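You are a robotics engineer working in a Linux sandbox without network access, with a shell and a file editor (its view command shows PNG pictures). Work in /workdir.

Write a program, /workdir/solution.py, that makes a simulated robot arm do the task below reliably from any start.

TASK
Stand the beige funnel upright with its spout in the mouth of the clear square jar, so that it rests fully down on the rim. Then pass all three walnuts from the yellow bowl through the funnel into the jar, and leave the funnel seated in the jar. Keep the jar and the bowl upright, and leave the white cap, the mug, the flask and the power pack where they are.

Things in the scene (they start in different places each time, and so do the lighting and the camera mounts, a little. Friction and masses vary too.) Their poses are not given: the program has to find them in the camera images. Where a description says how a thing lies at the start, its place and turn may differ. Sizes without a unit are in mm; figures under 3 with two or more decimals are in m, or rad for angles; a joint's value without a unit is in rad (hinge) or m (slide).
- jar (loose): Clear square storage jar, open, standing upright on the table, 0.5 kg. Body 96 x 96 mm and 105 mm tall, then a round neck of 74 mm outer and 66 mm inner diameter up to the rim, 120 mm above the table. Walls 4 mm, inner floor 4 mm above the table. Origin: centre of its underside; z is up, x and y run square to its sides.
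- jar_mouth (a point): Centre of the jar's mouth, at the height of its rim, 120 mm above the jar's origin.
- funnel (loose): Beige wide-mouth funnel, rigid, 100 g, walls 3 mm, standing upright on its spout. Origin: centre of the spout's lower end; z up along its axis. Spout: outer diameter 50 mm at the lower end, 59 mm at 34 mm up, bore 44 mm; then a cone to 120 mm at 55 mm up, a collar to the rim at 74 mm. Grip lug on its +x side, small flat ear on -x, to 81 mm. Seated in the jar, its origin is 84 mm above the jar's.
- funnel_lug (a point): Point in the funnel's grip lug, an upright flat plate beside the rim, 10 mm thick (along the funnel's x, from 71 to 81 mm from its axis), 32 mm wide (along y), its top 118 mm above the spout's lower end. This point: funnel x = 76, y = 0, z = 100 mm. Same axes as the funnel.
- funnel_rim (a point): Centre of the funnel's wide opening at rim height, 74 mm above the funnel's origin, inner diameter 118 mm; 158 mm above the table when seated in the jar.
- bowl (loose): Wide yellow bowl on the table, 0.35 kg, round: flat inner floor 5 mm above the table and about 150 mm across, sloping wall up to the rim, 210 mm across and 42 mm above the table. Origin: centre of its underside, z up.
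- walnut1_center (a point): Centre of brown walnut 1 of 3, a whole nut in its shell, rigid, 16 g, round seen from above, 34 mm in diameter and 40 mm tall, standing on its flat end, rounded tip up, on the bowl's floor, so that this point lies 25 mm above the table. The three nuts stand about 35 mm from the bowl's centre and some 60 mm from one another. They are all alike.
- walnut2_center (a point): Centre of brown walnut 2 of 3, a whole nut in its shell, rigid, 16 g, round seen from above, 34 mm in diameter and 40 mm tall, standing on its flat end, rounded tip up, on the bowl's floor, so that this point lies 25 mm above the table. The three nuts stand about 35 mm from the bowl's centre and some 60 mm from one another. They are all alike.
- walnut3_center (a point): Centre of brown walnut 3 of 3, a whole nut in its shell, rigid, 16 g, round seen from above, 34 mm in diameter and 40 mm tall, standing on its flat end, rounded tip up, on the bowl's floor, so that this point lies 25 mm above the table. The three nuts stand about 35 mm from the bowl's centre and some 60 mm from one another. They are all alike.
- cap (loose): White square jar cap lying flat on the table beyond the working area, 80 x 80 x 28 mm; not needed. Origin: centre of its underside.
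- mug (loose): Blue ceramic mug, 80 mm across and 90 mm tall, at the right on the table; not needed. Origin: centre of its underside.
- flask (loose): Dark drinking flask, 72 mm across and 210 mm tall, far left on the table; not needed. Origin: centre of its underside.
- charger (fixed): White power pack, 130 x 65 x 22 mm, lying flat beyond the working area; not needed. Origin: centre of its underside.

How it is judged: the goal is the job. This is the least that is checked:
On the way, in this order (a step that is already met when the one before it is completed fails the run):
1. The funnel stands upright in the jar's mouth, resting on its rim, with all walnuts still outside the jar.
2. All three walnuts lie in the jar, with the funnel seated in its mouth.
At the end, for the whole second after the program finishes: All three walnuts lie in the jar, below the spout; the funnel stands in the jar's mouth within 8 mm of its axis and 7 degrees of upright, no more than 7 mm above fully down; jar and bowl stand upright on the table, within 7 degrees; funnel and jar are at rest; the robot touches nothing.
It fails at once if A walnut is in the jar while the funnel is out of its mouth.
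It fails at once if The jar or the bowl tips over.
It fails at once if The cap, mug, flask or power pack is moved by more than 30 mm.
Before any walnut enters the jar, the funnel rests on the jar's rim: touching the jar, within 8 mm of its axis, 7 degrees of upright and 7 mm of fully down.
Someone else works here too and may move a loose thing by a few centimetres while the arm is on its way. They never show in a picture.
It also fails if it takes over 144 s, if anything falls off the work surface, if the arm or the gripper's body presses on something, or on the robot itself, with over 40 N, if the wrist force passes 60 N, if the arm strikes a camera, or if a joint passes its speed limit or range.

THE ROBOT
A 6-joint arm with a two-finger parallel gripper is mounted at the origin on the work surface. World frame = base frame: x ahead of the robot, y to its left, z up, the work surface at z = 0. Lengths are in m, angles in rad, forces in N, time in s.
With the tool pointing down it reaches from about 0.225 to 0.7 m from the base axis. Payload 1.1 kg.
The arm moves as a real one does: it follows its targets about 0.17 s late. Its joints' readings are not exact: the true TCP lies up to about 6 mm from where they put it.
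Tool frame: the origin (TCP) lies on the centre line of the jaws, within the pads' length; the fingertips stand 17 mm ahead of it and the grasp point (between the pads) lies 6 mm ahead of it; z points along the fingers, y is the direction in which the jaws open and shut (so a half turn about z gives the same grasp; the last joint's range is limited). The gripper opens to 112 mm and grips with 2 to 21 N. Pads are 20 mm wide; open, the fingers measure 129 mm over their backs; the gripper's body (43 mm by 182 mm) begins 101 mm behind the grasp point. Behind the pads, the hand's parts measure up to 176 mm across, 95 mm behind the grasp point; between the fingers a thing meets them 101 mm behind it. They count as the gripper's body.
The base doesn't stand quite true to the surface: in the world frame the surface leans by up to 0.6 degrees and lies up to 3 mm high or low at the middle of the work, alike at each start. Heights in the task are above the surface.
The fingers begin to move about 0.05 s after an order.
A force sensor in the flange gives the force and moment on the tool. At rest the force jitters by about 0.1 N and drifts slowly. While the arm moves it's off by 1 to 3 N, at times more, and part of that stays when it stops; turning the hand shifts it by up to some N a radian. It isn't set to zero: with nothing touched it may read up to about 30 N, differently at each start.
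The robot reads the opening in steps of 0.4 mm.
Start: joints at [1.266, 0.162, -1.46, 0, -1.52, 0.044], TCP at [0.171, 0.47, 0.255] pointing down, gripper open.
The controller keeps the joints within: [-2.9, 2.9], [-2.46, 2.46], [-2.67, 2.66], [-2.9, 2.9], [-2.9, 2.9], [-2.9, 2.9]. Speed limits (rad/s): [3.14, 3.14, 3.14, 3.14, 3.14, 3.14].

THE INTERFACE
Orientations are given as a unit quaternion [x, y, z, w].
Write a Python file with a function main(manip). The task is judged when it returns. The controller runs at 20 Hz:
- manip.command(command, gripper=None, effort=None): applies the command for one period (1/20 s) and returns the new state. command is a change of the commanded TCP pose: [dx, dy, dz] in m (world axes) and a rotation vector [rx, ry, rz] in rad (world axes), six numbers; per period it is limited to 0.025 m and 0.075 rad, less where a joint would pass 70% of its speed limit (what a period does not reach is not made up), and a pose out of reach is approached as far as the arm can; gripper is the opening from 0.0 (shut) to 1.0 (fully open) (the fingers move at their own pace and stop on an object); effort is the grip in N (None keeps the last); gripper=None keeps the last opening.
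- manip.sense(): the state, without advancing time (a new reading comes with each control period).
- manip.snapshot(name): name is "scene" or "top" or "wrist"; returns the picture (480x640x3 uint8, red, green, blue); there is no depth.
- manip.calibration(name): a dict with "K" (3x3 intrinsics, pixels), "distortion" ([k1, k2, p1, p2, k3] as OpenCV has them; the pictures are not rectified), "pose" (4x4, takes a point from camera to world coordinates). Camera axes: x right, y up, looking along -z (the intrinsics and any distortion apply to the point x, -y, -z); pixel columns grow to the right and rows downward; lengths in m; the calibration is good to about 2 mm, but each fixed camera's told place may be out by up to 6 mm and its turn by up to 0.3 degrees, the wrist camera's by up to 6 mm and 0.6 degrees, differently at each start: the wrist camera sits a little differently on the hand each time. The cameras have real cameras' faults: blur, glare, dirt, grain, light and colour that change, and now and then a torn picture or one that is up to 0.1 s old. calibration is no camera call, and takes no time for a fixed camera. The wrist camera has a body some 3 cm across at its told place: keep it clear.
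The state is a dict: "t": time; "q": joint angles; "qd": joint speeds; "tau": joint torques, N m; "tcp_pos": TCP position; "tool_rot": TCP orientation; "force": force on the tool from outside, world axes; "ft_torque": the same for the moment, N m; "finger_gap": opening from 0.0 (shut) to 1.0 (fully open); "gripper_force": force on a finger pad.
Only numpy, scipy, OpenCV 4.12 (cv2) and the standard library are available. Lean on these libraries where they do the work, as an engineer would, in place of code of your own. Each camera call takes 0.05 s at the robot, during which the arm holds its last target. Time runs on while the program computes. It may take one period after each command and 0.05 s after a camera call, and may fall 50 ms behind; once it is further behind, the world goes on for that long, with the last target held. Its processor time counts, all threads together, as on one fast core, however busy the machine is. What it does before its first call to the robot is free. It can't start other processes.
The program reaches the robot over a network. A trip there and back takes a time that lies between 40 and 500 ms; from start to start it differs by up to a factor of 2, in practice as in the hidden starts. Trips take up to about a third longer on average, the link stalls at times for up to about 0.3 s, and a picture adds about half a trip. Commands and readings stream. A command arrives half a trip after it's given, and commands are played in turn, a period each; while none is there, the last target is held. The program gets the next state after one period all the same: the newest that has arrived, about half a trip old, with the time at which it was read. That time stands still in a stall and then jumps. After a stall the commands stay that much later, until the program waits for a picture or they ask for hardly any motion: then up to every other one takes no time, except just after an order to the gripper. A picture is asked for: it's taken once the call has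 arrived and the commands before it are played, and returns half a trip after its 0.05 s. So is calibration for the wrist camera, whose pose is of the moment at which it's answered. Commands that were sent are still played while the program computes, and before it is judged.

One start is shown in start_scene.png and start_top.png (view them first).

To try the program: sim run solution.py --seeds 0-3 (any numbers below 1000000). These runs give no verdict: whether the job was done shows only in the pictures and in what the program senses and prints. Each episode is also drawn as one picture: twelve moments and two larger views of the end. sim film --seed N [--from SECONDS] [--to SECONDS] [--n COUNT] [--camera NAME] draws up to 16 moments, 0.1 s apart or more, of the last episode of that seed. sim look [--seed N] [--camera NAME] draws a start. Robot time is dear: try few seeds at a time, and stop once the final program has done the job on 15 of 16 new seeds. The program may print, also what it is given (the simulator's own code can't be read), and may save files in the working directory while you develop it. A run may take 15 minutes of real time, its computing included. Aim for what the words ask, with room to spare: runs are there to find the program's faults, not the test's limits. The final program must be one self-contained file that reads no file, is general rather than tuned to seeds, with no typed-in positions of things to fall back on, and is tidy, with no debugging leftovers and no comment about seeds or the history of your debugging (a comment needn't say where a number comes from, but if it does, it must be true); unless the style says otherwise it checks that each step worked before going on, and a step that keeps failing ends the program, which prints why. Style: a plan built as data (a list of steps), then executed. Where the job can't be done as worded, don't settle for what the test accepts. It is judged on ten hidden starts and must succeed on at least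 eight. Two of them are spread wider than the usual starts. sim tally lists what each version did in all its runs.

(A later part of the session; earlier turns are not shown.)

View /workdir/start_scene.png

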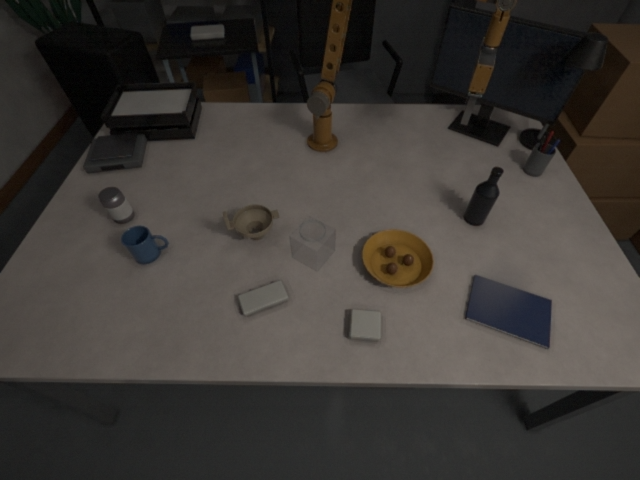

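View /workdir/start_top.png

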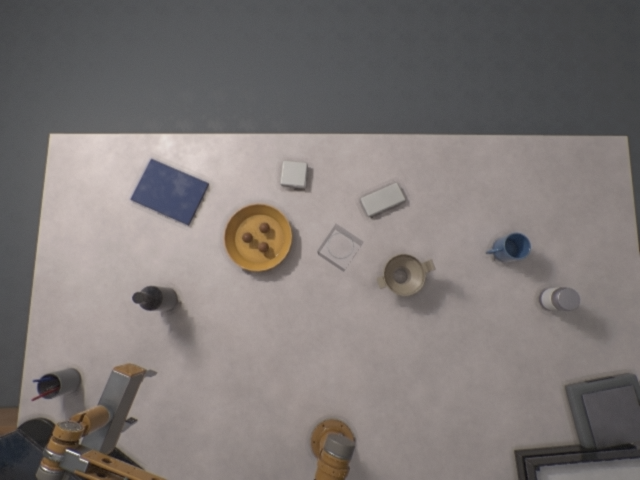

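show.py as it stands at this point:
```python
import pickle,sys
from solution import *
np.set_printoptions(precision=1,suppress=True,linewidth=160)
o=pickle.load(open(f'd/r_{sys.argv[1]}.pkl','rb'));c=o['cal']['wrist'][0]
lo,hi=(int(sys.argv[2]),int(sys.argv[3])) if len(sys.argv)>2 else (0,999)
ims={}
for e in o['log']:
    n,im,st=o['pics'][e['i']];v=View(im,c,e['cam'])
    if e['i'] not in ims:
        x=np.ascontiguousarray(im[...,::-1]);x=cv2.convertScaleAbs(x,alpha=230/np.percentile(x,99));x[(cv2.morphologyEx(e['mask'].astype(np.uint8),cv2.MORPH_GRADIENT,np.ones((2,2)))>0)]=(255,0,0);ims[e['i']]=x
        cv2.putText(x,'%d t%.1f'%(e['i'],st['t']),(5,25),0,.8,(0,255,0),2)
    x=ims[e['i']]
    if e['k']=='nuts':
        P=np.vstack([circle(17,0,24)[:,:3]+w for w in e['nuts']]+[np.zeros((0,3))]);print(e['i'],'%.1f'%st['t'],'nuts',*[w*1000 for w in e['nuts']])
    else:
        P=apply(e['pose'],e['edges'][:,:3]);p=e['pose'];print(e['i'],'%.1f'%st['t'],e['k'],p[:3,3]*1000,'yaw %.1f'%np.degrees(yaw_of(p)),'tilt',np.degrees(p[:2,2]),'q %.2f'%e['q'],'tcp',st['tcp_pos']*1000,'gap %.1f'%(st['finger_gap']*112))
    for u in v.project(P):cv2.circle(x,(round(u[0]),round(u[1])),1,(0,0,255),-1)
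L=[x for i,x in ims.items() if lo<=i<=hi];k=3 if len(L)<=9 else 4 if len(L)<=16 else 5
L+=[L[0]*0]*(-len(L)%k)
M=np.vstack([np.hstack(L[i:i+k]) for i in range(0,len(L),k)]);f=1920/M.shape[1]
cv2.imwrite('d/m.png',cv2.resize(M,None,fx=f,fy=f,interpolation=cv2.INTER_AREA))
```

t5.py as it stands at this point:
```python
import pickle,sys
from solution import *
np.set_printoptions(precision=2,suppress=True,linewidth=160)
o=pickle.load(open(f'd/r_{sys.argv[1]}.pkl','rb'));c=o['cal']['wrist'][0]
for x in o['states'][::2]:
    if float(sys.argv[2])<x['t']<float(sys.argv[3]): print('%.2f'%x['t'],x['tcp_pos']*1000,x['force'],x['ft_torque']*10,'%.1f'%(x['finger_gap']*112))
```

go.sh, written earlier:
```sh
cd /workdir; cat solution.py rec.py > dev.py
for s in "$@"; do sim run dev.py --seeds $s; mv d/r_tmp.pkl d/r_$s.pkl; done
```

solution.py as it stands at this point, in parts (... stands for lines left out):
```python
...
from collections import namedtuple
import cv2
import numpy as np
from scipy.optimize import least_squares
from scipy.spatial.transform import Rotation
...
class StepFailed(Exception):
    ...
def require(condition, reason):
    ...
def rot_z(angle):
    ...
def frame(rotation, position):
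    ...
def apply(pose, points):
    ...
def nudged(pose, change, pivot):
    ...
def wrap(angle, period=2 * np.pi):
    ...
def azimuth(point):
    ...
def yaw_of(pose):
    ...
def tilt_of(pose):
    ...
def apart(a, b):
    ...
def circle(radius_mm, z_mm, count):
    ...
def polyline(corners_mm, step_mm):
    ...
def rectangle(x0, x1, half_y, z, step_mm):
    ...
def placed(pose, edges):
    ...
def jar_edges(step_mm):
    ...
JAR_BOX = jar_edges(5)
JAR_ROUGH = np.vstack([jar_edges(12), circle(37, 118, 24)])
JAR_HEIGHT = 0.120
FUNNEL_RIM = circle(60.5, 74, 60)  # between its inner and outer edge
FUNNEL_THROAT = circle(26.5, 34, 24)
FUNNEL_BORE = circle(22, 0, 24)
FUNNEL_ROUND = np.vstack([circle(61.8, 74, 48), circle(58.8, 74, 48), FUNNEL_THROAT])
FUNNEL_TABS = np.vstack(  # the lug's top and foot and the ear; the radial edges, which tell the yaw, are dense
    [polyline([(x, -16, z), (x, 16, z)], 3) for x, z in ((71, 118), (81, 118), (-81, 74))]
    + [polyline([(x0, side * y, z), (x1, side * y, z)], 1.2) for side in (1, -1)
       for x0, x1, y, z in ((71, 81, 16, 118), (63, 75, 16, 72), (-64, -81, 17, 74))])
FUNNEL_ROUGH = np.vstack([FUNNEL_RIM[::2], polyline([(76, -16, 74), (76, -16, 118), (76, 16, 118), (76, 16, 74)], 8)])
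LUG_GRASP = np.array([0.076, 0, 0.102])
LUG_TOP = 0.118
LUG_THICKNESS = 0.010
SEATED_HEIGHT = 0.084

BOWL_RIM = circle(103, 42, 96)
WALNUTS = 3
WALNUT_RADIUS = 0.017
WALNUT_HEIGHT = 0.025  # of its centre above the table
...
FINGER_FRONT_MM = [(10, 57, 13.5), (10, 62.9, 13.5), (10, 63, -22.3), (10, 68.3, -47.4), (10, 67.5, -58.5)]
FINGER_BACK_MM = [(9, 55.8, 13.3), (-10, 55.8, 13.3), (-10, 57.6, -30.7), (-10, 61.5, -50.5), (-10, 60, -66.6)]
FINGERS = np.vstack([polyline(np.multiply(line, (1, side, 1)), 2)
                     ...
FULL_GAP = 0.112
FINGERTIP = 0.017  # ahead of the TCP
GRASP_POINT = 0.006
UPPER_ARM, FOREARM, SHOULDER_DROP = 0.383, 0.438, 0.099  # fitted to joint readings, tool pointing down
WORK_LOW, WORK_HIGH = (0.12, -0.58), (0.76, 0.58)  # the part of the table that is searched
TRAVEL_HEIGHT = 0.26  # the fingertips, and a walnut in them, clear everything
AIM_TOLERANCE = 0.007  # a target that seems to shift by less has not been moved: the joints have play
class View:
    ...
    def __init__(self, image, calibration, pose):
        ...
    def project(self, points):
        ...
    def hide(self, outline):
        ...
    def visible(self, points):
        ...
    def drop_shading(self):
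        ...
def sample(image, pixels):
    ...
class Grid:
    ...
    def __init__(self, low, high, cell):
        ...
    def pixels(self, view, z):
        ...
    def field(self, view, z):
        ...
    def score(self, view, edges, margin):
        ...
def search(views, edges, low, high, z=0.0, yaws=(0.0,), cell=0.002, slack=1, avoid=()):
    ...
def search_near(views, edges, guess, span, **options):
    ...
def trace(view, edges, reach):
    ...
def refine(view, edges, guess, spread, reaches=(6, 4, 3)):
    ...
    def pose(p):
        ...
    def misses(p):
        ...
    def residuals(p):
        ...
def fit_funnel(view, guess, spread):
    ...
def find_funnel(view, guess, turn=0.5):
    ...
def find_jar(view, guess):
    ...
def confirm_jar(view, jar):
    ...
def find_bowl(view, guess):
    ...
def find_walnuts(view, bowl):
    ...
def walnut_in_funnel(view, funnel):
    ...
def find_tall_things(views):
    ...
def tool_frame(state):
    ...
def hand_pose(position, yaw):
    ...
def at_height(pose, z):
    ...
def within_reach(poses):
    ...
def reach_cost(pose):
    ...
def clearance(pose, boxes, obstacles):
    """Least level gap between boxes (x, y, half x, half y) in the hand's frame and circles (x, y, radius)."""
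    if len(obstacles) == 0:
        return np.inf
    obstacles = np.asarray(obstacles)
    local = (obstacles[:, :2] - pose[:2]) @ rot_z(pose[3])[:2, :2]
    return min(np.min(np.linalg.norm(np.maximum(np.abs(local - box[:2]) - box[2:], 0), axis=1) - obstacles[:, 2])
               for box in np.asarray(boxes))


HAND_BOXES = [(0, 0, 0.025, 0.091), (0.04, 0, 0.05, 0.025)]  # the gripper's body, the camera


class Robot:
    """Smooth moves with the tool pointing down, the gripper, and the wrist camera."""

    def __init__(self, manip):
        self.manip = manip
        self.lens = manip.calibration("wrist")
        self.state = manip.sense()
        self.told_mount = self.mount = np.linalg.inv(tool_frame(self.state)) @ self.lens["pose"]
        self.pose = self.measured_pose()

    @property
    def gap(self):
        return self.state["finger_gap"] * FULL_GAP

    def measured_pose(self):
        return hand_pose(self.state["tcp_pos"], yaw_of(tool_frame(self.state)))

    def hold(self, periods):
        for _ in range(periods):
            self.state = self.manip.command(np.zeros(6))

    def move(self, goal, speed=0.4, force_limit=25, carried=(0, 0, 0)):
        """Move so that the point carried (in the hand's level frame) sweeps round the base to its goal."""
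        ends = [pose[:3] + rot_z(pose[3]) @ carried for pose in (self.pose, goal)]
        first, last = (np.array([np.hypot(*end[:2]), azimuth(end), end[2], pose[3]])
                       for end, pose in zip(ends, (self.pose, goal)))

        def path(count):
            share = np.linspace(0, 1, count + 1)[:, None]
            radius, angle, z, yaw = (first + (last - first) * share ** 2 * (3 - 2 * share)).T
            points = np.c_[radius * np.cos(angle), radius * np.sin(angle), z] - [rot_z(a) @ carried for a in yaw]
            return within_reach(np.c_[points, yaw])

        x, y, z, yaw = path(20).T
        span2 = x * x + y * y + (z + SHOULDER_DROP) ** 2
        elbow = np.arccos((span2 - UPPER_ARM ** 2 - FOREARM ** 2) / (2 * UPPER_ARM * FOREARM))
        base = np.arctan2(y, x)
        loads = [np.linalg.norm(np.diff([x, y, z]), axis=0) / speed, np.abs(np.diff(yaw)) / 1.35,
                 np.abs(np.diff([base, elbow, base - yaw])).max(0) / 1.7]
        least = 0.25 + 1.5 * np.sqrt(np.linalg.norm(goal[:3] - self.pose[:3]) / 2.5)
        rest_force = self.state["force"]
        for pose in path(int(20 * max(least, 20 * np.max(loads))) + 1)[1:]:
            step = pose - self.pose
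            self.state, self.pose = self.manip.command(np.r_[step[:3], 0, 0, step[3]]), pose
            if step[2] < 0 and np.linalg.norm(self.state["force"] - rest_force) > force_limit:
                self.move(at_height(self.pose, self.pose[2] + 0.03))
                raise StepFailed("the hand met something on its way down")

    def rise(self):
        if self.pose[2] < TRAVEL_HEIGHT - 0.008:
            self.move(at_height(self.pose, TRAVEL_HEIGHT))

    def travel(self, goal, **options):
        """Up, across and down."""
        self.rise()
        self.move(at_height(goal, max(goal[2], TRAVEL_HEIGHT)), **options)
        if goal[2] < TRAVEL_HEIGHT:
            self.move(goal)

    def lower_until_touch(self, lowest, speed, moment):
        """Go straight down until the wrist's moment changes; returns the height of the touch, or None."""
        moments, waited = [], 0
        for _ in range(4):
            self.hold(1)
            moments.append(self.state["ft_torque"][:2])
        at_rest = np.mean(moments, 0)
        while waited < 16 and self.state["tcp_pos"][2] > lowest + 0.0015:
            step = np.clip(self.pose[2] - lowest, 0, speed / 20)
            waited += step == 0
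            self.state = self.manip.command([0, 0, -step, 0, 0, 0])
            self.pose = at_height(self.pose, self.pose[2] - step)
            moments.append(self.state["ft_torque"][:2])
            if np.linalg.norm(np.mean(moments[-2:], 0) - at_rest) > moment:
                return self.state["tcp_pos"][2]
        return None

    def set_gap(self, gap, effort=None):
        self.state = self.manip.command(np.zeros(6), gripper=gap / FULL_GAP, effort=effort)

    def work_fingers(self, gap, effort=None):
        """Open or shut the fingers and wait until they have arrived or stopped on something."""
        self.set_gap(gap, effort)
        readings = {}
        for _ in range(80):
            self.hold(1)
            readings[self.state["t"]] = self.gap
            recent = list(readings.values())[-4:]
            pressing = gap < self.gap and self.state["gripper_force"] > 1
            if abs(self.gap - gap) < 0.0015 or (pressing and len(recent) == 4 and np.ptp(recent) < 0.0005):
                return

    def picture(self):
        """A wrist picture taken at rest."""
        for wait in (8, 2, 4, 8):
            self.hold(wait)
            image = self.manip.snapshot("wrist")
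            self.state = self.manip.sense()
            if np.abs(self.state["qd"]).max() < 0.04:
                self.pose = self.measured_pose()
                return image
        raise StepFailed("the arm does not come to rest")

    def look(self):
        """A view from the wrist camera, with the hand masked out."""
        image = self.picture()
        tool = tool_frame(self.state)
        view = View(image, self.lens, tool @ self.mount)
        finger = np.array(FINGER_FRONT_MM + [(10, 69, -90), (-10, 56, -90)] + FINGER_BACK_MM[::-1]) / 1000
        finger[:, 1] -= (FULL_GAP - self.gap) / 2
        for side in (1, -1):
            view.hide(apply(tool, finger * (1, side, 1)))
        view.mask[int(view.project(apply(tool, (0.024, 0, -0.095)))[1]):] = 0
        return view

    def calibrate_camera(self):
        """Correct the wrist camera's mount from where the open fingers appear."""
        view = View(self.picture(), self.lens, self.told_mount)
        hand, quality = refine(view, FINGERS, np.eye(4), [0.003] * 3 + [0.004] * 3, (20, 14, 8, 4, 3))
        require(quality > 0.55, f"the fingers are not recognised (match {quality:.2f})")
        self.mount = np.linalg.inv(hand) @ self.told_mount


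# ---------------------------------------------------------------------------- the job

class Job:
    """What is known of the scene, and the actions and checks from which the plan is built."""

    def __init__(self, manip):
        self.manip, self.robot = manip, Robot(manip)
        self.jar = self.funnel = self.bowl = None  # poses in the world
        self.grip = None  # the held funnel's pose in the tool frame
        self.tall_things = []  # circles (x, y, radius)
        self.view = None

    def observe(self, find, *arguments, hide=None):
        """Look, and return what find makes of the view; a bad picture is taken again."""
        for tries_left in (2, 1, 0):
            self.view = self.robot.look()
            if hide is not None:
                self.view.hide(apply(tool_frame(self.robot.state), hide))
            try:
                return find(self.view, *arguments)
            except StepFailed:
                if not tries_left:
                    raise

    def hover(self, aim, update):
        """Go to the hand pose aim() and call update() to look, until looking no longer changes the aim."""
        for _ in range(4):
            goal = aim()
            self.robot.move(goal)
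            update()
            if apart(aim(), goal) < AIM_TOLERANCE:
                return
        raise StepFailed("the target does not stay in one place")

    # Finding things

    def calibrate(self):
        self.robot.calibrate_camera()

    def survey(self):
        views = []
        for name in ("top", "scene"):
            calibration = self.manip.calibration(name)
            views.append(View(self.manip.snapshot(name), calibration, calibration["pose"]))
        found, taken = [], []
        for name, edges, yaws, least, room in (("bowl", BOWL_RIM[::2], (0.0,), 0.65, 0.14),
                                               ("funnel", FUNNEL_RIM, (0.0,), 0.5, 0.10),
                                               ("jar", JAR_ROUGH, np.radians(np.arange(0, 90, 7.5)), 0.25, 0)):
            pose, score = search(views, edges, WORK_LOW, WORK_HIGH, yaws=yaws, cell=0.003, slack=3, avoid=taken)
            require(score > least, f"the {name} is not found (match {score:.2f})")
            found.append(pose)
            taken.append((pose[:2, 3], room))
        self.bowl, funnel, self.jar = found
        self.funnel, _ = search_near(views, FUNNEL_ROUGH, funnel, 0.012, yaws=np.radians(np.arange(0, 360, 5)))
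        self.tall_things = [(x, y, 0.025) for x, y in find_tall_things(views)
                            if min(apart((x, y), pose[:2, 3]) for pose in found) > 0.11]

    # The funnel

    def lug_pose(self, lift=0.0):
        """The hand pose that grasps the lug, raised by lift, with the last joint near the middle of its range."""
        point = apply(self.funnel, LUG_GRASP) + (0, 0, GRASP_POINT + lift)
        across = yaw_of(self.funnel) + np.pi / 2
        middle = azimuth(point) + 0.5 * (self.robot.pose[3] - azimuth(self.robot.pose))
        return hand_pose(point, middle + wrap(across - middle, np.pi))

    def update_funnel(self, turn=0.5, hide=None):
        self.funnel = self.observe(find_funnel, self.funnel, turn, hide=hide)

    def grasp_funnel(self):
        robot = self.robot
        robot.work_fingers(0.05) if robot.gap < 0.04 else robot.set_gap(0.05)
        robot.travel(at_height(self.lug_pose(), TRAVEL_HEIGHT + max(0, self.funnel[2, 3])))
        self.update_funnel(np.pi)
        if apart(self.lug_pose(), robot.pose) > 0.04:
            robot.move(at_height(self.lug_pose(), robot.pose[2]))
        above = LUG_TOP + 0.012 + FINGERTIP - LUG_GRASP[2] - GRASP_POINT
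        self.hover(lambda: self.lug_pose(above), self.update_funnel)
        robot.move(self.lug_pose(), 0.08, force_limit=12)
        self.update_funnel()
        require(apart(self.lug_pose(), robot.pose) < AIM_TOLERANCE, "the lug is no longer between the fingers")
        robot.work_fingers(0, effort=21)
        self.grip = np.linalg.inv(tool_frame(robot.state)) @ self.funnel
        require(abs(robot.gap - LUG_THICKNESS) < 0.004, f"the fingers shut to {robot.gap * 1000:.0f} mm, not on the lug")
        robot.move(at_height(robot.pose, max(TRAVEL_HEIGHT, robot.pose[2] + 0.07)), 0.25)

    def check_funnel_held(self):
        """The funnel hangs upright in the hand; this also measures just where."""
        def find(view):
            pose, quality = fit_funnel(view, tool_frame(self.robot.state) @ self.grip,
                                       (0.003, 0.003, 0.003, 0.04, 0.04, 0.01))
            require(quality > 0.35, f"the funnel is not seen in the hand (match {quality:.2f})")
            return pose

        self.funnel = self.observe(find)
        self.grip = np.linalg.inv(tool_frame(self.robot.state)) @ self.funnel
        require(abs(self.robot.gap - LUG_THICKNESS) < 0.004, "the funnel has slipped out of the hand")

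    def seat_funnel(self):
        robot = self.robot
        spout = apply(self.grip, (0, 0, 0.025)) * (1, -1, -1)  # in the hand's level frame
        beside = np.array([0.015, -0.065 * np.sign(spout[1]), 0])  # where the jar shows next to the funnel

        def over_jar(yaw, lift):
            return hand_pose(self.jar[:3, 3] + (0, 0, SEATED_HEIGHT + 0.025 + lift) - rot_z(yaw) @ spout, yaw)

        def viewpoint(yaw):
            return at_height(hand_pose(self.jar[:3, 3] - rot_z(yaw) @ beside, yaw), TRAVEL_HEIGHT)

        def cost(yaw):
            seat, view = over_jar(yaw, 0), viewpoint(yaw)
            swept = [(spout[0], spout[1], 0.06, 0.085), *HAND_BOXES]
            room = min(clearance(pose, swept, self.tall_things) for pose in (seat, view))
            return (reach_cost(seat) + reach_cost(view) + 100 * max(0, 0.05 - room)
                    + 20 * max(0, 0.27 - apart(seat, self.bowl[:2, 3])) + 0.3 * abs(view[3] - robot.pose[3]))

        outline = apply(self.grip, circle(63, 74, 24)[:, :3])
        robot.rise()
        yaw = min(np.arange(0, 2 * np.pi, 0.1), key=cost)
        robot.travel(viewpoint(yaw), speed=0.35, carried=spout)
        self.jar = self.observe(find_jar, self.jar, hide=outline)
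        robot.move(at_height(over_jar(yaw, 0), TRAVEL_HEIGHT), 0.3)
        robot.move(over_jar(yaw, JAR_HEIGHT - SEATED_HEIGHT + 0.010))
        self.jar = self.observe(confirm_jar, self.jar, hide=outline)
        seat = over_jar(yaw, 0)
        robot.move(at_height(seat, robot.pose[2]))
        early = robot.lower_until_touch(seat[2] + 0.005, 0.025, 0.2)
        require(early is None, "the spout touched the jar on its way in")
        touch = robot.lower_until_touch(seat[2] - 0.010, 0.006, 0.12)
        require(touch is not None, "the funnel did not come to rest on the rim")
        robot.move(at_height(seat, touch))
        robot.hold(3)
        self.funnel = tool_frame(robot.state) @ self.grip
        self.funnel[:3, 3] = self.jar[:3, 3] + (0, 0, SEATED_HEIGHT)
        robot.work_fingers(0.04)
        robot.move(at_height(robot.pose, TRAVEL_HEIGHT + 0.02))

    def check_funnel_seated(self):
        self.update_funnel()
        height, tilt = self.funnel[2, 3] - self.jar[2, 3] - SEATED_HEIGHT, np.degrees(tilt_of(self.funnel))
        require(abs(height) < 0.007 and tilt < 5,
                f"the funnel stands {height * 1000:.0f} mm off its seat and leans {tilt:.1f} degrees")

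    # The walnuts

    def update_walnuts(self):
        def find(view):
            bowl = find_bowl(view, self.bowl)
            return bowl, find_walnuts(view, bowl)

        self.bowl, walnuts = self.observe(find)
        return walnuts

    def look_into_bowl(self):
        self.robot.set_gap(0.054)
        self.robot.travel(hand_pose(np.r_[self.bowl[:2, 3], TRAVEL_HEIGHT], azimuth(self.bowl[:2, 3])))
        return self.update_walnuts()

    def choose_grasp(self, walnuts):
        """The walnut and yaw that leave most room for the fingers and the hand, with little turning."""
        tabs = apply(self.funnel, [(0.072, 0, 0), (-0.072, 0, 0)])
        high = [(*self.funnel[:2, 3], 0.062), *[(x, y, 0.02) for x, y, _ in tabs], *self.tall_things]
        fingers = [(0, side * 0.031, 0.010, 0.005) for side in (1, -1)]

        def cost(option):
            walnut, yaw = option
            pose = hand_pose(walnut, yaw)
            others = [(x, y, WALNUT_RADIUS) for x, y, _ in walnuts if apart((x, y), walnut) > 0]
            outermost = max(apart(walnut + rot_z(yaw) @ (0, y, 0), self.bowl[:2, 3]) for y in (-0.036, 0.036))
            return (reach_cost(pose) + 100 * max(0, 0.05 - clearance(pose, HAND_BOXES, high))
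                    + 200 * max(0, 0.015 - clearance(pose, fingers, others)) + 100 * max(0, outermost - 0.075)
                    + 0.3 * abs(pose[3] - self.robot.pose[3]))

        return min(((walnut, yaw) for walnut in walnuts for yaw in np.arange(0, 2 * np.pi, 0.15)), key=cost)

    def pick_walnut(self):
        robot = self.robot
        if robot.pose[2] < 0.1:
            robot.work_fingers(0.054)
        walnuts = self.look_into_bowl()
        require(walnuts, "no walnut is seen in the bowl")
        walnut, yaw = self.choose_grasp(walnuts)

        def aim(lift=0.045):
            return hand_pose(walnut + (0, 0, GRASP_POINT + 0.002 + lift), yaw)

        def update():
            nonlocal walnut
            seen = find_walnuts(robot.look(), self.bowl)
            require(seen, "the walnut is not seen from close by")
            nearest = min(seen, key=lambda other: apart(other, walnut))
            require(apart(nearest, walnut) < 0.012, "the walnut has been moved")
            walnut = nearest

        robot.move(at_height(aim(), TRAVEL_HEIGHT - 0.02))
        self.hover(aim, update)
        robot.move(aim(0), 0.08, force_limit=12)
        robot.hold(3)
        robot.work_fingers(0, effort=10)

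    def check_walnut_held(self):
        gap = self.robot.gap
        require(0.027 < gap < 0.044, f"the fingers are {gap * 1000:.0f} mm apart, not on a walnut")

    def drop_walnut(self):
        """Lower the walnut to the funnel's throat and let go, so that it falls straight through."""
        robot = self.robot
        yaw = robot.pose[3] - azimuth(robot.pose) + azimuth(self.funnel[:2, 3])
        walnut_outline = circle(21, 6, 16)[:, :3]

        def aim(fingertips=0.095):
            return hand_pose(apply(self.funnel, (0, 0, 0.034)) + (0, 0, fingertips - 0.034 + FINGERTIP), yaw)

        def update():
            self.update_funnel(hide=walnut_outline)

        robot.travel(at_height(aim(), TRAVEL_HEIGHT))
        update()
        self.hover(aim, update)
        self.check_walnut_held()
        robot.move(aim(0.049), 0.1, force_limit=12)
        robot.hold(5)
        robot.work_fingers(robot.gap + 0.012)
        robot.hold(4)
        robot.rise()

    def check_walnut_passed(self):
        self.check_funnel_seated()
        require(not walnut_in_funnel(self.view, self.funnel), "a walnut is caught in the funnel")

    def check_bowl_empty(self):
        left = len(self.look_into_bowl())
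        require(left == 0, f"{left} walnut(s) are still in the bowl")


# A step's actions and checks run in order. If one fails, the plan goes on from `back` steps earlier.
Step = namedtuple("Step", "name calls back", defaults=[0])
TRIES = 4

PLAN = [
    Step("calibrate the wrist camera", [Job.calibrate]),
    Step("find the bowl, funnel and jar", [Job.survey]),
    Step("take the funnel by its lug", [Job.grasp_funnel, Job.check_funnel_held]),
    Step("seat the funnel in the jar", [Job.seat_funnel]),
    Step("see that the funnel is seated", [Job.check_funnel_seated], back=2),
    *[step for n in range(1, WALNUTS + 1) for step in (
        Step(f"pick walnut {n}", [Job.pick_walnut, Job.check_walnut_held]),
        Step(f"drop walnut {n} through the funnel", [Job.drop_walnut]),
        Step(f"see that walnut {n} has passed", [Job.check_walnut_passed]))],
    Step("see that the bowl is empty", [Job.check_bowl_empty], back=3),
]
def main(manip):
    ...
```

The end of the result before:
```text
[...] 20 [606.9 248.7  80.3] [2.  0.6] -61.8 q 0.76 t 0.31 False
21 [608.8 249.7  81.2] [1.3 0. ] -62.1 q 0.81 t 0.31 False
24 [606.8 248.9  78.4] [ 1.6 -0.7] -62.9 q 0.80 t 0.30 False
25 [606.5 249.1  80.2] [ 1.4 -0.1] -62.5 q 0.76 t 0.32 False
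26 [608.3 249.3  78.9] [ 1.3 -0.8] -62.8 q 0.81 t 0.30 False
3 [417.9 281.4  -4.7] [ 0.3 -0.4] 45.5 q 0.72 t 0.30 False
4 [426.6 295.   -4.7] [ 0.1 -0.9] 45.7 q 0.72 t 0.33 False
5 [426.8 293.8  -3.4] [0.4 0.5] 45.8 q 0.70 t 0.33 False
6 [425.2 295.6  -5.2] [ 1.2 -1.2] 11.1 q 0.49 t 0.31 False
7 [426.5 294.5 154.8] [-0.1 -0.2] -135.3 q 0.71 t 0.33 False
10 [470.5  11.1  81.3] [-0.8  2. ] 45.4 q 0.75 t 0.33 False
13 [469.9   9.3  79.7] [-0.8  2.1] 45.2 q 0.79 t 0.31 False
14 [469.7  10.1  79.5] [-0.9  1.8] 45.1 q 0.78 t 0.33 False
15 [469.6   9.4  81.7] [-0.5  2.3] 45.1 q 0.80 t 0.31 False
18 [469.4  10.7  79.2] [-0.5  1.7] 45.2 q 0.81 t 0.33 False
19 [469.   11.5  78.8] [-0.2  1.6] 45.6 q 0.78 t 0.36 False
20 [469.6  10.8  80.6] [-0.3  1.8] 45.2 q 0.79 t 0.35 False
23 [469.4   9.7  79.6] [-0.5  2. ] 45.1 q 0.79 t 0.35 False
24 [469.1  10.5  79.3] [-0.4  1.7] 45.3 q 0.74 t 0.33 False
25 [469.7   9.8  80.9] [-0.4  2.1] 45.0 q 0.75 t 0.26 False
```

```bash
cd /workdir; python3 - <<'E'
s=open('solution.py').read()
def rep(a,b):
    global s
    assert s.count(a)==1,a
    s=s.replace(a,b)
a=s.index("    def lug_pose");b=s.index("    def seat_funnel")
s=s[:a]+'''    def lug_pose(self, height):
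        """The hand pose with its grasp point at that height on the lug, the last joint well within its range."""
        point = apply(self.funnel, (LUG_OFFSET, 0, height + GRASP_POINT))
        across = yaw_of(self.funnel) + np.pi / 2
        middle = azimuth(point) + 0.5 * (self.robot.pose[3] - azimuth(self.robot.pose))
        return hand_pose(point, middle + wrap(across - middle, np.pi))

    def update_funnel(self, turn=0.5, hide=None):
        self.funnel = self.observe(find_funnel, self.funnel, turn, hide=hide)

    def grasp_funnel(self):
        robot = self.robot
        robot.work_fingers(0.05)
        above = LUG_TOP + 0.012 + FINGERTIP - GRASP_POINT
        overview = TRAVEL_HEIGHT + max(0, self.funnel[2, 3])
        robot.travel(at_height(self.lug_pose(above), overview))
        self.update_funnel(np.pi)
        if np.linalg.norm((self.lug_pose(above) - robot.pose)[[0, 1, 3]] * (1, 1, 0.1)) > 0.04:
            robot.move(at_height(self.lug_pose(above), overview))
        self.hover(lambda: self.lug_pose(above), self.update_funnel)
        # Next to the flask only the lug's top is taken, which keeps the gripper's body above the flask.
        cramped = clearance(robot.pose, HAND_BOXES, self.tall_things) < 0
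        height = LUG_TOP - (0.002 if cramped else 0.016)
        robot.move(self.lug_pose(height), 0.08, force_limit=12)
        self.update_funnel(0.03)
        require(apart(self.lug_pose(height), robot.pose) < AIM_TOLERANCE, "the lug is no longer between the fingers")
        robot.work_fingers(0, effort=21)
        self.check_lug_held()
        self.grip = np.linalg.inv(tool_frame(robot.state)) @ self.funnel
        robot.move(at_height(robot.pose, max(TRAVEL_HEIGHT, robot.pose[2] + 0.07)), 0.25)

    def check_lug_held(self):
        gap = self.robot.gap
        require(abs(gap - LUG_THICKNESS) < 0.004, f"the fingers are {gap * 1000:.0f} mm apart, not on the lug")

    def measure_grip(self):
        def find(view):
            tool = tool_frame(self.robot.state)
            pose, quality = fit_funnel(view, tool @ self.grip, (0.003, 0.003, 0.003, 0.04, 0.04, 0.01))
            require(quality > 0.35, f"the funnel is not seen in the hand (match {quality:.2f})")
            return np.linalg.inv(tool) @ pose

        self.grip = self.observe(find)

'''+s[b:]
rep("LUG_GRASP = np.array([0.076, 0, 0.102])","LUG_OFFSET = 0.076")
rep('''        seat = over_jar(yaw, 0)
        robot.move(at_height(seat, robot''','''        self.check_lug_held()
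        seat = over_jar(yaw, 0)
        robot.move(at_height(seat, robot''')
rep('''        if robot.pose[2] < 0.1:
            robot.work_fingers(0.054)
''','''        if self.holds_walnut():
            return
        if robot.pose[2] < 0.1:
            robot.work_fingers(WALNUT_GAP)
''')
rep("self.robot.set_gap(0.054)","self.robot.set_gap(WALNUT_GAP)")
rep("above the table\n\n# Outline","above the table\nWALNUT_GAP = 0.054  # the opening with which the fingers go round a walnut\n\n# Outline")
rep('''    def check_walnut_held(self):
        gap = self.robot.gap
        require(0.027 < gap < 0.044, f"the fingers are {gap * 1000:.0f} mm apart, not on a walnut")
''','''    def holds_walnut(self):
        return 0.027 < self.robot.gap < 0.043 and self.robot.state["gripper_force"] > 1

    def check_walnut_held(self):
        require(self.holds_walnut(), f"the fingers are {self.robot.gap * 1000:.0f} mm apart, not on a walnut")
''')
rep('''[Job.grasp_funnel, Job.check_funnel_held]),
''','''[Job.grasp_funnel, Job.check_lug_held]),
    Step("see how the funnel hangs in the hand", [Job.measure_grip]),
''')
rep("[Job.check_funnel_seated], back=2)","[Job.check_funnel_seated], back=3)")
rep("[Job.drop_walnut]),","[Job.drop_walnut], back=1),")
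open('solution.py','w').write(s)
E
sed -i 's/sim run dev.py --seeds $s;/sim run dev.py --seeds $s | grep -v " done: ";/' go.sh
bash go.sh 11 18 19 7; for s in 11 18 19 7; do python3 show.py $s > d/l_$s.txt; cp d/m.png d/m_$s.png; done; cat d/l_11.txt d/l_18.txt
```

```text
seed 11: ran (76.94 s, 1.88 s of it while the program computed)
  peaks (forces smoothed over 0.04 s; joint_speed as a share of its limit): {'wrist_N': 6.61, 'joint_speed': 0.41}
  printed:
    The funnel is seated and all walnuts have passed through it.
seed 11 drawn, picture: /workdir/pics/film_20_11.png
1 run
seed 18: ran (89.01 s, 2.05 s of it while the program computed)
  peaks (forces smoothed over 0.04 s; joint_speed as a share of its limit): {'wrist_N': 7.74, 'joint_speed': 0.36}; upsets: ['funnel was moved 35 mm at 9.1 s']
  printed:
    The funnel is seated and all walnuts have passed through it.
seed 18 drawn, picture: /workdir/pics/film_21_18.png
1 run
seed 19: ran (72.33 s, 1.77 s of it while the program computed)
  peaks (forces smoothed over 0.04 s; joint_speed as a share of its limit): {'wrist_N': 3.14, 'joint_speed': 0.52}
  printed:
    The funnel is seated and all walnuts have passed through it.
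seed 19 drawn, picture: /workdir/pics/film_22_19.png
1 run
seed 7: ran (80.06 s, 1.77 s of it while the program computed)
  peaks (forces smoothed over 0.04 s; joint_speed as a share of its limit): {'wrist_N': 7.36, 'joint_speed': 0.36}
  printed:
    The funnel is seated and all walnuts have passed through it.
seed 7 drawn, picture: /workdir/pics/film_23_7.png
1 run
0 1.2 calibrate_camera [-3.4  2.   3.7] yaw 0.1 tilt [-0.   0.4] q 0.92 tcp [170.8 468.5 252.5] gap 112.1
3 6.5 fit_funnel [616.2 331.1  -5.7] yaw 170.3 tilt [-0.7  1.1] q 0.80 tcp [534.2 351.6 263.1] gap 50.0
4 8.2 fit_funnel [615.3 330.2  -4.8] yaw 170.2 tilt [-0.3  1.4] q 0.70 tcp [539.9 345.9 140.5] gap 50.0
5 10.1 fit_funnel [614.8 335.7  -2.2] yaw 169.0 tilt [-0.8 -1. ] q 0.61 tcp [539.3 346.6 102.1] gap 50.0
6 13.1 fit_funnel [614.4 333.8 153.6] yaw 169.2 tilt [0.1 0.9] q 0.70 tcp [538.8 346.8 259.5] gap 9.8
7 15.8 find_jar [490.   39.3  -1.3] yaw 76.7 tilt [0.1 0.4] q 0.86 tcp [548.   15.  260.4] gap 9.8
8 18.0 confirm_jar [489.5  38.7  -1.3] yaw 76.9 tilt [0.1 0.4] q 0.85 tcp [414.4  52.  234.8] gap 9.8
9 25.9 fit_funnel [493.   37.1  78.9] yaw 170.7 tilt [-1.5  1.2] q 0.78 tcp [413.7  51.4 279.5] gap 40.1
10 29.4 find_bowl [ 401.2 -305.3   -1.9] yaw 0.0 tilt [ 0.1 -0. ] q 0.93 tcp [ 404.7 -303.4  260.3] gap 53.9
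10 29.4 nuts [ 408.2 -268.3   23.1] [ 432.2 -325.3   23.1] [ 369.2 -319.3   23.1]
11 31.4 nuts [ 434.2 -324.3   23.1] [ 370.2 -319.3   23.1] [ 409.2 -268.3   23.1]
12 36.7 fit_funnel [490.6  39.6  79.8] yaw 170.3 tilt [-0.5  0.9] q 0.84 tcp [491.6  37.8 259.1] gap 33.4
13 38.3 fit_funnel [490.2  39.9  79.1] yaw 170.4 tilt [-0.7  0.8] q 0.86 tcp [490.5  40.5 192.1] gap 33.4
14 41.8 fit_funnel [490.7  39.3  81.5] yaw 170.1 tilt [-0.7  0.9] q 0.83 tcp [489.6  40.5 259.1] gap 45.6
15 44.3 find_bowl [ 402.3 -305.8   -2.1] yaw 0.0 tilt [ 0. -0.] q 0.93 tcp [ 401.3 -304.9  260.7] gap 53.9
15 44.3 nuts [ 410.3 -268.8   22.9] [ 370.3 -319.8   22.9]
16 46.7 nuts [ 369.3 -319.8   22.9] [ 408.3 -267.8   22.9]
17 52.1 fit_funnel [491.1  38.   79.6] yaw 170.1 tilt [-0.8  1.5] q 0.86 tcp [490.1  40.7 259. ] gap 33.4
18 53.6 fit_funnel [490.6  38.5  79.4] yaw 170.1 tilt [-0.6  1.6] q 0.81 tcp [490.9  39.2 192. ] gap 33.4
19 57.2 fit_funnel [491.8  37.8  81. ] yaw 170.0 tilt [-1.2  1.7] q 0.83 tcp [489.9  39.2 258.9] gap 45.6
20 60.0 find_bowl [ 402.3 -305.9   -2. ] yaw 0.0 tilt [ 0.1 -0. ] q 0.93 tcp [ 402.5 -305.3  260.7] gap 53.9
20 60.0 nuts [ 409.3 -268.9   23. ]
21 62.1 nuts [ 409.3 -268.9   23. ]
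22 67.1 fit_funnel [490.7  39.1  79.9] yaw 169.9 tilt [-0.7  1. ] q 0.87 tcp [490.6  38.2 259.5] gap 33.4
23 68.7 fit_funnel [490.6  39.8  79.4] yaw 170.0 tilt [-0.9  1. ] q 0.87 tcp [490.4  40.  192.3] gap 33.4
24 72.3 fit_funnel [491.1  39.3  81. ] yaw 169.7 tilt [-0.8  1. ] q 0.85 tcp [489.5  40.4 259.2] gap 45.6
25 74.8 find_bowl [ 401.9 -305.7   -2.1] yaw 0.0 tilt [ 0.1 -0. ] q 0.90 tcp [ 402.7 -305.5  260.5] gap 53.9
25 74.8 nuts
0 1.6 calibrate_camera [-2.4  1.1 -2.3] yaw 0.2 tilt [-0.   0.1] q 0.93 tcp [170.8 468.5 252.5] gap 112.1
3 8.0 fit_funnel [523.8 305.4  -6.5] yaw -75.2 tilt [ 1.8 -0.2] q 0.75 tcp [562.1 240.8 263. ] gap 50.0
4 10.0 fit_funnel [557.6 322.7  -4.5] yaw -73.8 tilt [-1.3 -0.7] q 0.69 tcp [547.8 231.2 139.5] gap 50.0
5 11.7 fit_funnel [554.2 324.   -6.1] yaw -75.3 tilt [ 1.2 -0.8] q 0.67 tcp [575.7 247.9 142. ] gap 50.0
6 13.9 fit_funnel [556.7 320.7   1.5] yaw -74.1 tilt [1.9 1.6] q 0.62 tcp [575.7 249.  100.5] gap 50.0
7 17.3 fit_funnel [558.3 322.4 156.8] yaw -73.7 tilt [-0.6  0.4] q 0.62 tcp [575.5 248.9 259.6] gap 9.8
8 19.6 find_jar [432.2  67.6  -2. ] yaw 6.6 tilt [-0.1  0.2] q 0.79 tcp [404.6 131.9 260.4] gap 9.8
9 22.2 confirm_jar [432.   68.5  -2. ] yaw 6.8 tilt [-0.1  0.2] q 0.91 tcp [453.   -5.3 230.8] gap 9.8
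10 30.6 fit_funnel [432.2  70.9  79.3] yaw -73.6 tilt [ 0.7 -1. ] q 0.76 tcp [452.1  -4.6 280. ] gap 40.1
11 33.4 find_bowl [ 446.7 -389.5   -1. ] yaw 0.0 tilt [ 0.1 -0. ] q 1.00 tcp [ 456.4 -380.8  260. ] gap 53.9
11 33.4 nuts [ 420.7 -367.5   24. ] [ 441.7 -425.5   24. ] [ 478.7 -378.5   24. ]
12 35.8 nuts [ 422.7 -366.5   24. ] [ 443.7 -424.5   24. ] [ 480.7 -377.5   24. ]
13 41.8 fit_funnel [431.7  70.6  78.9] yaw -73.9 tilt [ 0.7 -1. ] q 0.77 tcp [432.   70.  259.7] gap 33.4
14 43.7 fit_funnel [430.7  70.8  78.9] yaw -73.9 tilt [ 1.2 -0.9] q 0.78 tcp [432.2  70.  191. ] gap 33.4
15 47.5 fit_funnel [431.6  71.1  80.5] yaw -73.9 tilt [ 0.9 -1.2] q 0.81 tcp [431.1  70.1 259.4] gap 45.6
16 50.9 find_bowl [ 446.9 -389.5   -1.2] yaw 0.0 tilt [ 0.1 -0. ] q 1.00 tcp [ 447.3 -387.6  260.6] gap 53.9
16 50.9 nuts [ 441.9 -425.5   23.8] [ 478.9 -378.5   23.8]
17 53.6 nuts [ 442.9 -426.5   23.8]
18 60.0 fit_funnel [432.3  71.5  79.9] yaw -73.6 tilt [ 0.6 -1.1] q 0.79 tcp [431.6  70.3 259.5] gap 33.4
19 61.9 fit_funnel [431.5  71.7  79.8] yaw -73.6 tilt [ 0.8 -0.7] q 0.70 tcp [432.8  70.9 192.1] gap 33.4
20 65.9 fit_funnel [432.3  71.8  81.9] yaw -73.7 tilt [ 0.8 -1.1] q 0.79 tcp [431.8  71.2 259.5] gap 45.6
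21 69.2 find_bowl [ 446.9 -389.9   -1.1] yaw 0.0 tilt [ 0.1 -0. ] q 1.00 tcp [ 447.3 -388.4  260.5] gap 53.9
21 69.2 nuts [ 478.9 -378.9   23.9]
22 71.5 nuts [ 480.9 -379.9   23.9]
23 77.5 fit_funnel [431.6  70.8  78.9] yaw -74.0 tilt [ 0.6 -1.2] q 0.80 tcp [432.2  71.1 259.5] gap 33.4
24 79.3 fit_funnel [430.6  71.   78.7] yaw -74.1 tilt [ 1.2 -1.1] q 0.75 tcp [432.1  70.1 191.1] gap 33.4
25 83.3 fit_funnel [431.7  71.1  81. ] yaw -73.9 tilt [ 1.  -1.1] q 0.82 tcp [431.1  70.4 259.6] gap 45.6
26 86.6 find_bowl [ 446.9 -390.2   -1.3] yaw 0.0 tilt [ 0.1 -0. ] q 1.00 tcp [ 447.3 -388.7  260.2] gap 53.9
26 86.6 nuts
```

View /workdir/d/m_18.png

```bash
cd /workdir; head -14 d/l_19.txt; head -14 d/l_7.txt; python3 t5.py 11 21.5 24.3
```

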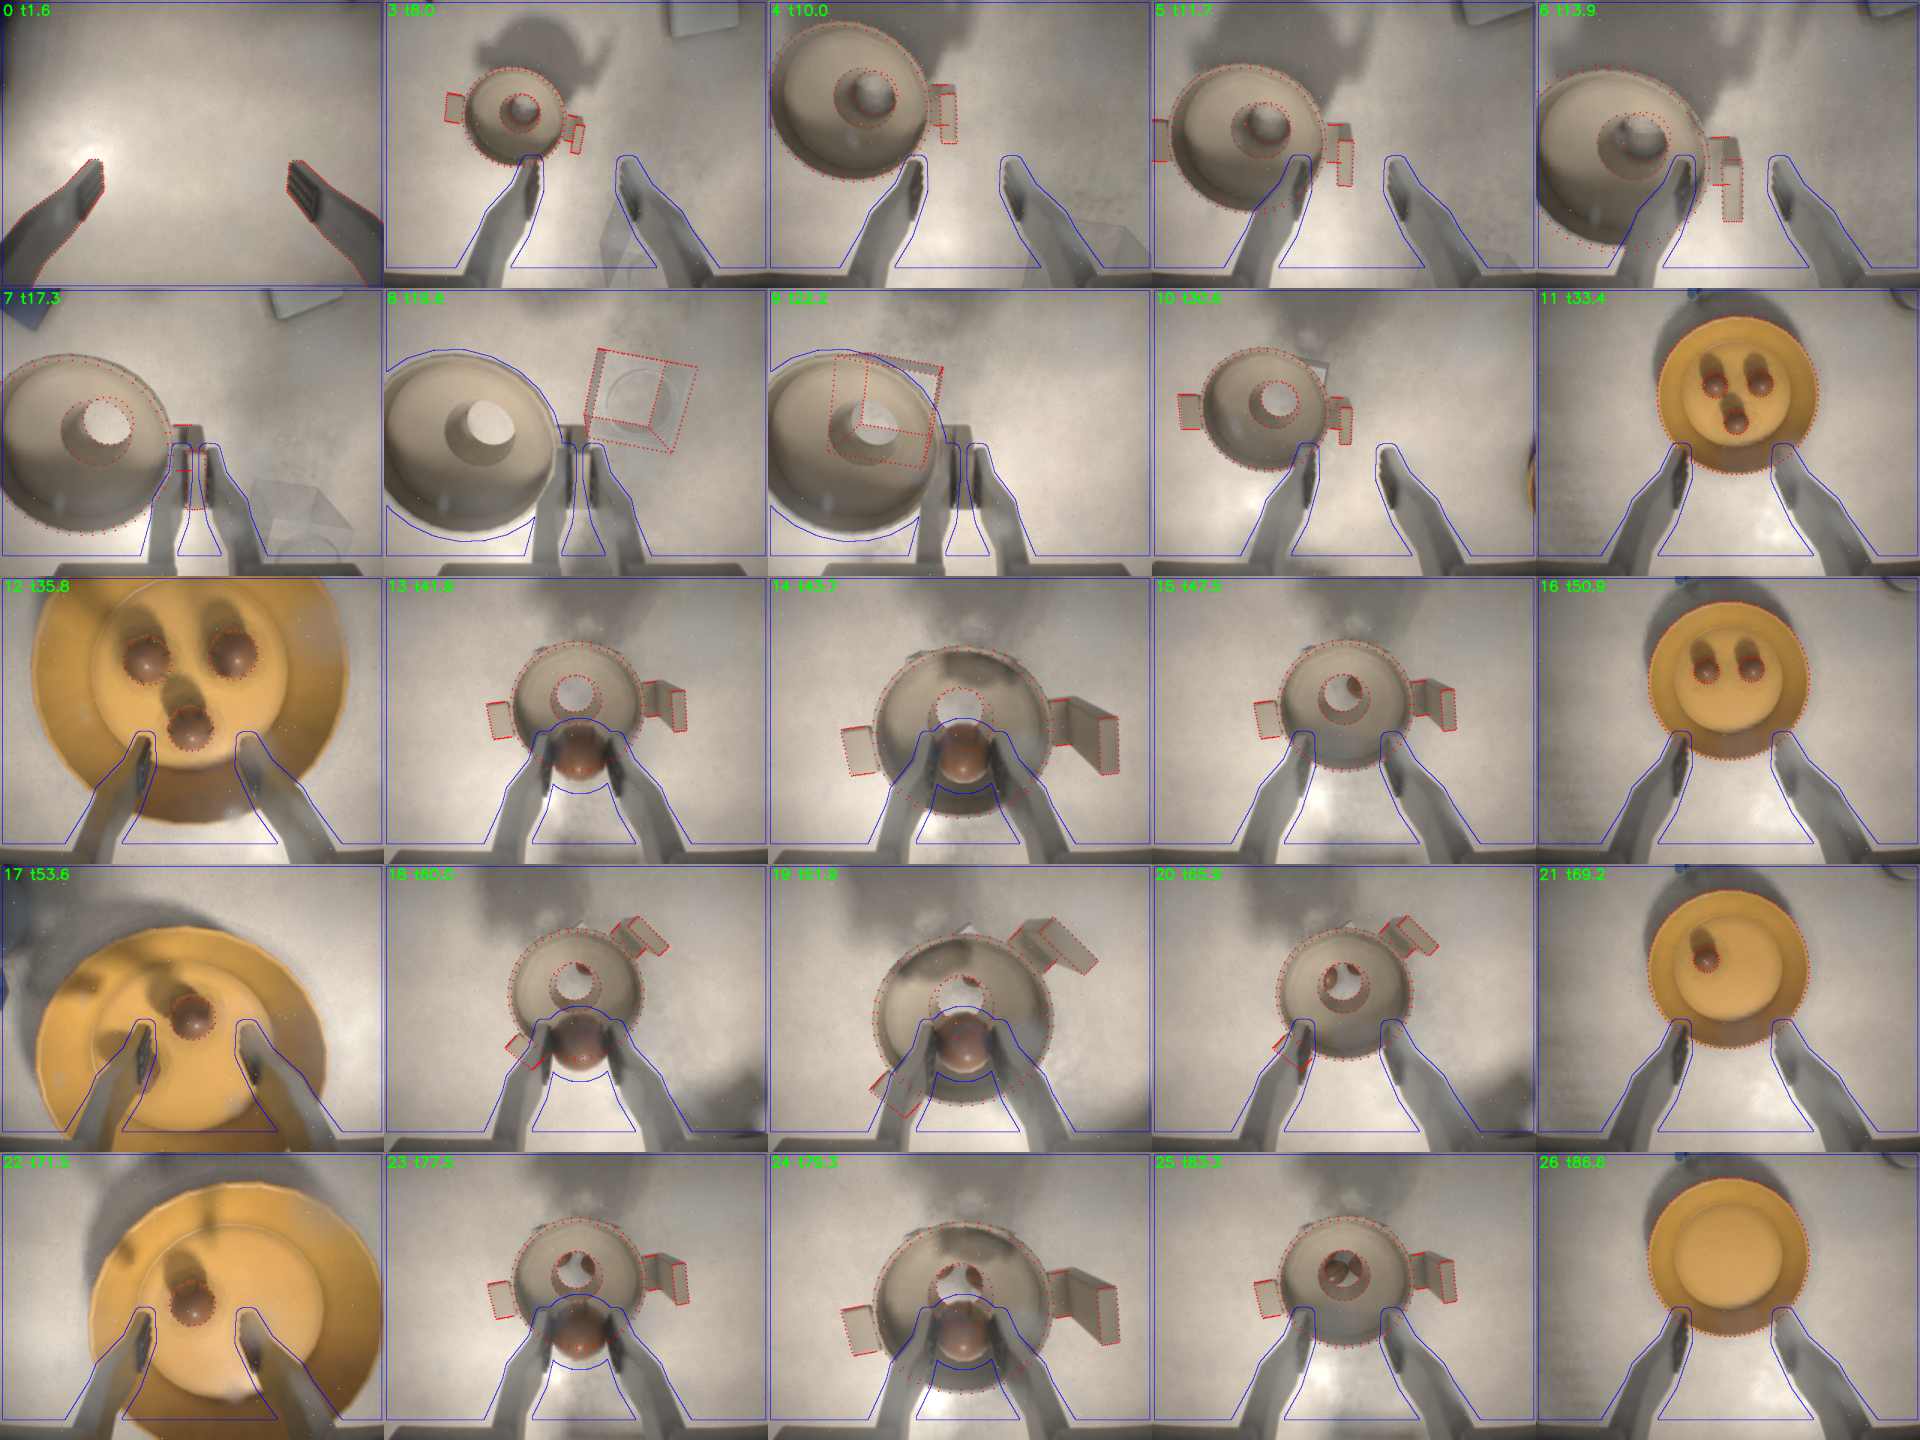

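```text
0 1.2 calibrate_camera [-0.1 -2.9  1.7] yaw 0.4 tilt [ 0.3 -0.1] q 0.88 tcp [170.8 468.5 252.5] gap 112.1
3 6.3 fit_funnel [362.1 383.1  -5. ] yaw -102.1 tilt [-0.3  0.8] q 0.79 tcp [341.3 321.  263. ] gap 50.0
4 8.0 fit_funnel [359.9 383.9  -5. ] yaw -102.2 tilt [0.4 0.4] q 0.69 tcp [345.6 311.  143.3] gap 50.0
5 9.8 fit_funnel [359.7 384.6  -4.3] yaw -102.3 tilt [0.4 0.2] q 0.72 tcp [344.6 310.2 103.3] gap 50.0
6 12.8 fit_funnel [360.4 384.4 152.7] yaw -102.5 tilt [0.  0.1] q 0.74 tcp [344.3 310.3 259.6] gap 9.8
7 16.4 find_jar [ 512.3 -291.4   -2.5] yaw 56.6 tilt [0.2 0.2] q 0.93 tcp [ 516.3 -219.8  260.3] gap 9.8
8 18.6 confirm_jar [ 512.7 -291.    -2.5] yaw 56.9 tilt [0.2 0.2] q 0.97 tcp [ 499.3 -364.3  234.3] gap 9.8
9 25.7 fit_funnel [ 515.6 -291.5   77.4] yaw -105.2 tilt [-1.2  0.5] q 0.80 tcp [ 497.5 -366.6  280.1] gap 40.1
10 28.0 find_bowl [523.4 -59.1   0.2] yaw 0.0 tilt [-0.1  0.1] q 0.93 tcp [528.1 -52.6 259.9] gap 53.9
10 28.0 nuts [487.4 -50.1  25.2] [543.4 -32.1  25.2] [534.4 -93.1  25.2]
11 30.2 nuts [487.4 -49.1  25.2] [542.4 -30.1  25.2] [533.4 -92.1  25.2]
12 34.8 fit_funnel [ 515.9 -290.2   78.8] yaw -105.1 tilt [-1.2  0.6] q 0.81 tcp [ 514.9 -290.4  259.7] gap 33.4
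13 36.3 fit_funnel [ 515.3 -290.2   78.3] yaw -105.3 tilt [-1.   0.3] q 0.83 tcp [ 514.8 -290.9  191.1] gap 33.4
14 39.8 fit_funnel [ 516.4 -291.2   80.4] yaw -105.1 tilt [-1.3  0.6] q 0.83 tcp [ 514.6 -289.4  259.1] gap 45.6
0 1.4 calibrate_camera [ 0.9 -1.3  0.2] yaw -0.2 tilt [-0.3 -0. ] q 0.96 tcp [170.8 468.5 252.5] gap 112.1
3 8.8 fit_funnel [ 493.8 -210.3   -5.8] yaw -26.6 tilt [0.2 0.2] q 0.77 tcp [ 562.2 -238.9  263. ] gap 50.0
4 10.8 fit_funnel [ 493.  -209.1   -6.3] yaw -26.8 tilt [0.5 0.1] q 0.77 tcp [ 562.1 -244.5  141.3] gap 50.0
5 12.8 fit_funnel [ 493.5 -208.9   -5.6] yaw -26.9 tilt [0.6 0.1] q 0.66 tcp [ 561.8 -243.   101.1] gap 50.0
6 16.1 fit_funnel [ 493.6 -208.6  153.8] yaw -27.2 tilt [0.4 0.6] q 0.70 tcp [ 561.8 -242.8  259.5] gap 9.8
7 19.5 find_jar [515.7 278.1  -2.4] yaw 21.0 tilt [-0.3  0.3] q 0.89 tcp [453.4 248.4 260.2] gap 9.8
8 21.8 confirm_jar [515.5 278.7  -2.4] yaw 21.2 tilt [-0.3  0.3] q 0.93 tcp [587.8 302.9 233.1] gap 9.8
9 30.2 fit_funnel [514.8 278.4  78.8] yaw 18.6 tilt [0.5 1.1] q 0.82 tcp [587.3 303.  280.1] gap 40.1
10 33.4 find_bowl [504.   42.4  -0.9] yaw -0.0 tilt [0.1 0. ] q 0.99 tcp [504.3  49.7 260.2] gap 53.9
10 33.4 nuts [486.   72.4  24.1] [540.   43.4  24.1] [488.   12.4  24.1]
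11 35.6 nuts [540.   45.4  24.1] [490.   13.4  24.1] [487.   73.4  24.1]
12 40.4 fit_funnel [512.6 278.3  79. ] yaw 18.9 tilt [0.9 1.1] q 0.86 tcp [514.6 279.9 259.4] gap 33.4
13 42.1 fit_funnel [512.7 279.3  79.7] yaw 19.0 tilt [0.4 0.9] q 0.81 tcp [513.4 278.5 191.4] gap 33.4
14 45.9 fit_funnel [512.8 278.5  82.1] yaw 19.1 tilt [0.3 1. ] q 0.77 tcp [512.8 279.8 258.8] gap 45.6
21.54 [413.81  51.4  193.04] [-3.44  2.58 -3.54] [-0.18  0.79  0.22] 9.8
21.63 [413.79  51.4  192.58] [-3.76  2.79 -3.88] [-0.22  0.74  0.37] 9.8
21.70 [413.79  51.41 192.2 ] [-4.19  2.64 -3.66] [-0.34  0.84  0.3 ] 9.8
21.79 [413.78  51.4  191.67] [-3.56  2.82 -3.47] [-0.21  1.11  0.26] 9.8
21.94 [413.78  51.4  190.77] [-3.72  2.69 -3.53] [-0.23  0.7   0.52] 9.8
22.02 [413.79  51.4  190.33] [-3.48  2.4  -3.85] [-0.35  0.69  0.48] 9.8
22.09 [413.78  51.4  189.88] [-3.    2.24 -3.8 ] [-0.24  0.68  0.32] 9.8
22.17 [413.79  51.4  189.44] [-3.14  1.99 -3.69] [-0.19  0.76  0.31] 9.8
22.29 [413.79  51.4  188.68] [-2.88  2.91 -4.39] [-0.44  0.86  0.25] 9.8
22.44 [413.78  51.4  187.78] [-2.22  2.08 -3.59] [-0.19  0.97  0.24] 9.8
22.49 [413.79  51.4  187.48] [-2.5   2.34 -3.86] [-0.35  0.82  0.06] 9.8
22.63 [413.79  51.4  186.64] [-3.01  2.15 -3.96] [-0.21  0.88  0.31] 9.8
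22.67 [413.79  51.4  186.43] [-3.09  2.13 -3.63] [-0.15  0.87  0.2 ] 9.8
22.75 [413.79  51.4  185.94] [-2.58  2.21 -3.59] [-0.23  0.65  0.25] 9.8
22.93 [414.06  51.48 185.18] [-2.81  1.43 -2.81] [0.56 0.7  0.54] 9.8
23.03 [414.2   51.58 184.94] [-3.81  1.95 -1.63] [1.31 0.85 0.8 ] 9.8
23.13 [414.26  51.66 184.72] [-3.81  2.48 -1.28] [2.04 1.31 0.87] 9.8
23.23 [414.44  51.65 184.42] [-4.4   2.59  0.06] [1.43 1.04 1.  ] 9.8
23.33 [414.55  51.65 184.11] [-5.57  3.17  1.48] [1.53 1.27 0.93] 9.8
23.40 [414.64  51.65 183.89] [-5.56  3.67  2.08] [1.33 1.16 0.82] 9.8
23.51 [414.82  51.61 183.53] [-6.17  3.37  3.16] [0.97 1.01 0.55] 9.8
23.63 [414.91  51.58 183.44] [-5.74  3.32  3.24] [0.83 0.93 0.66] 9.8
23.74 [414.9   51.56 183.45] [-4.91  3.57  2.55] [ 1.08 -0.6   0.6 ] 9.8
23.81 [414.88  51.56 183.45] [-5.    3.42  2.48] [ 1.11 -1.21  0.69] 9.8
23.89 [414.92  51.55 183.51] [-4.76  3.33  2.22] [ 0.75 -1.05  0.58] 9.8
24.02 [414.14  51.08 182.49] [-3.29  2.33 -2.92] [-0.27 -0.04  0.27] 13.8
24.12 [412.94  50.32 182.57] [-2.74  2.58 -2.81] [-0.38  0.08  0.38] 25.6
24.22 [412.41  50.03 182.58] [-3.04  2.56 -2.95] [-0.48 -0.14  0.35] 36.6
```

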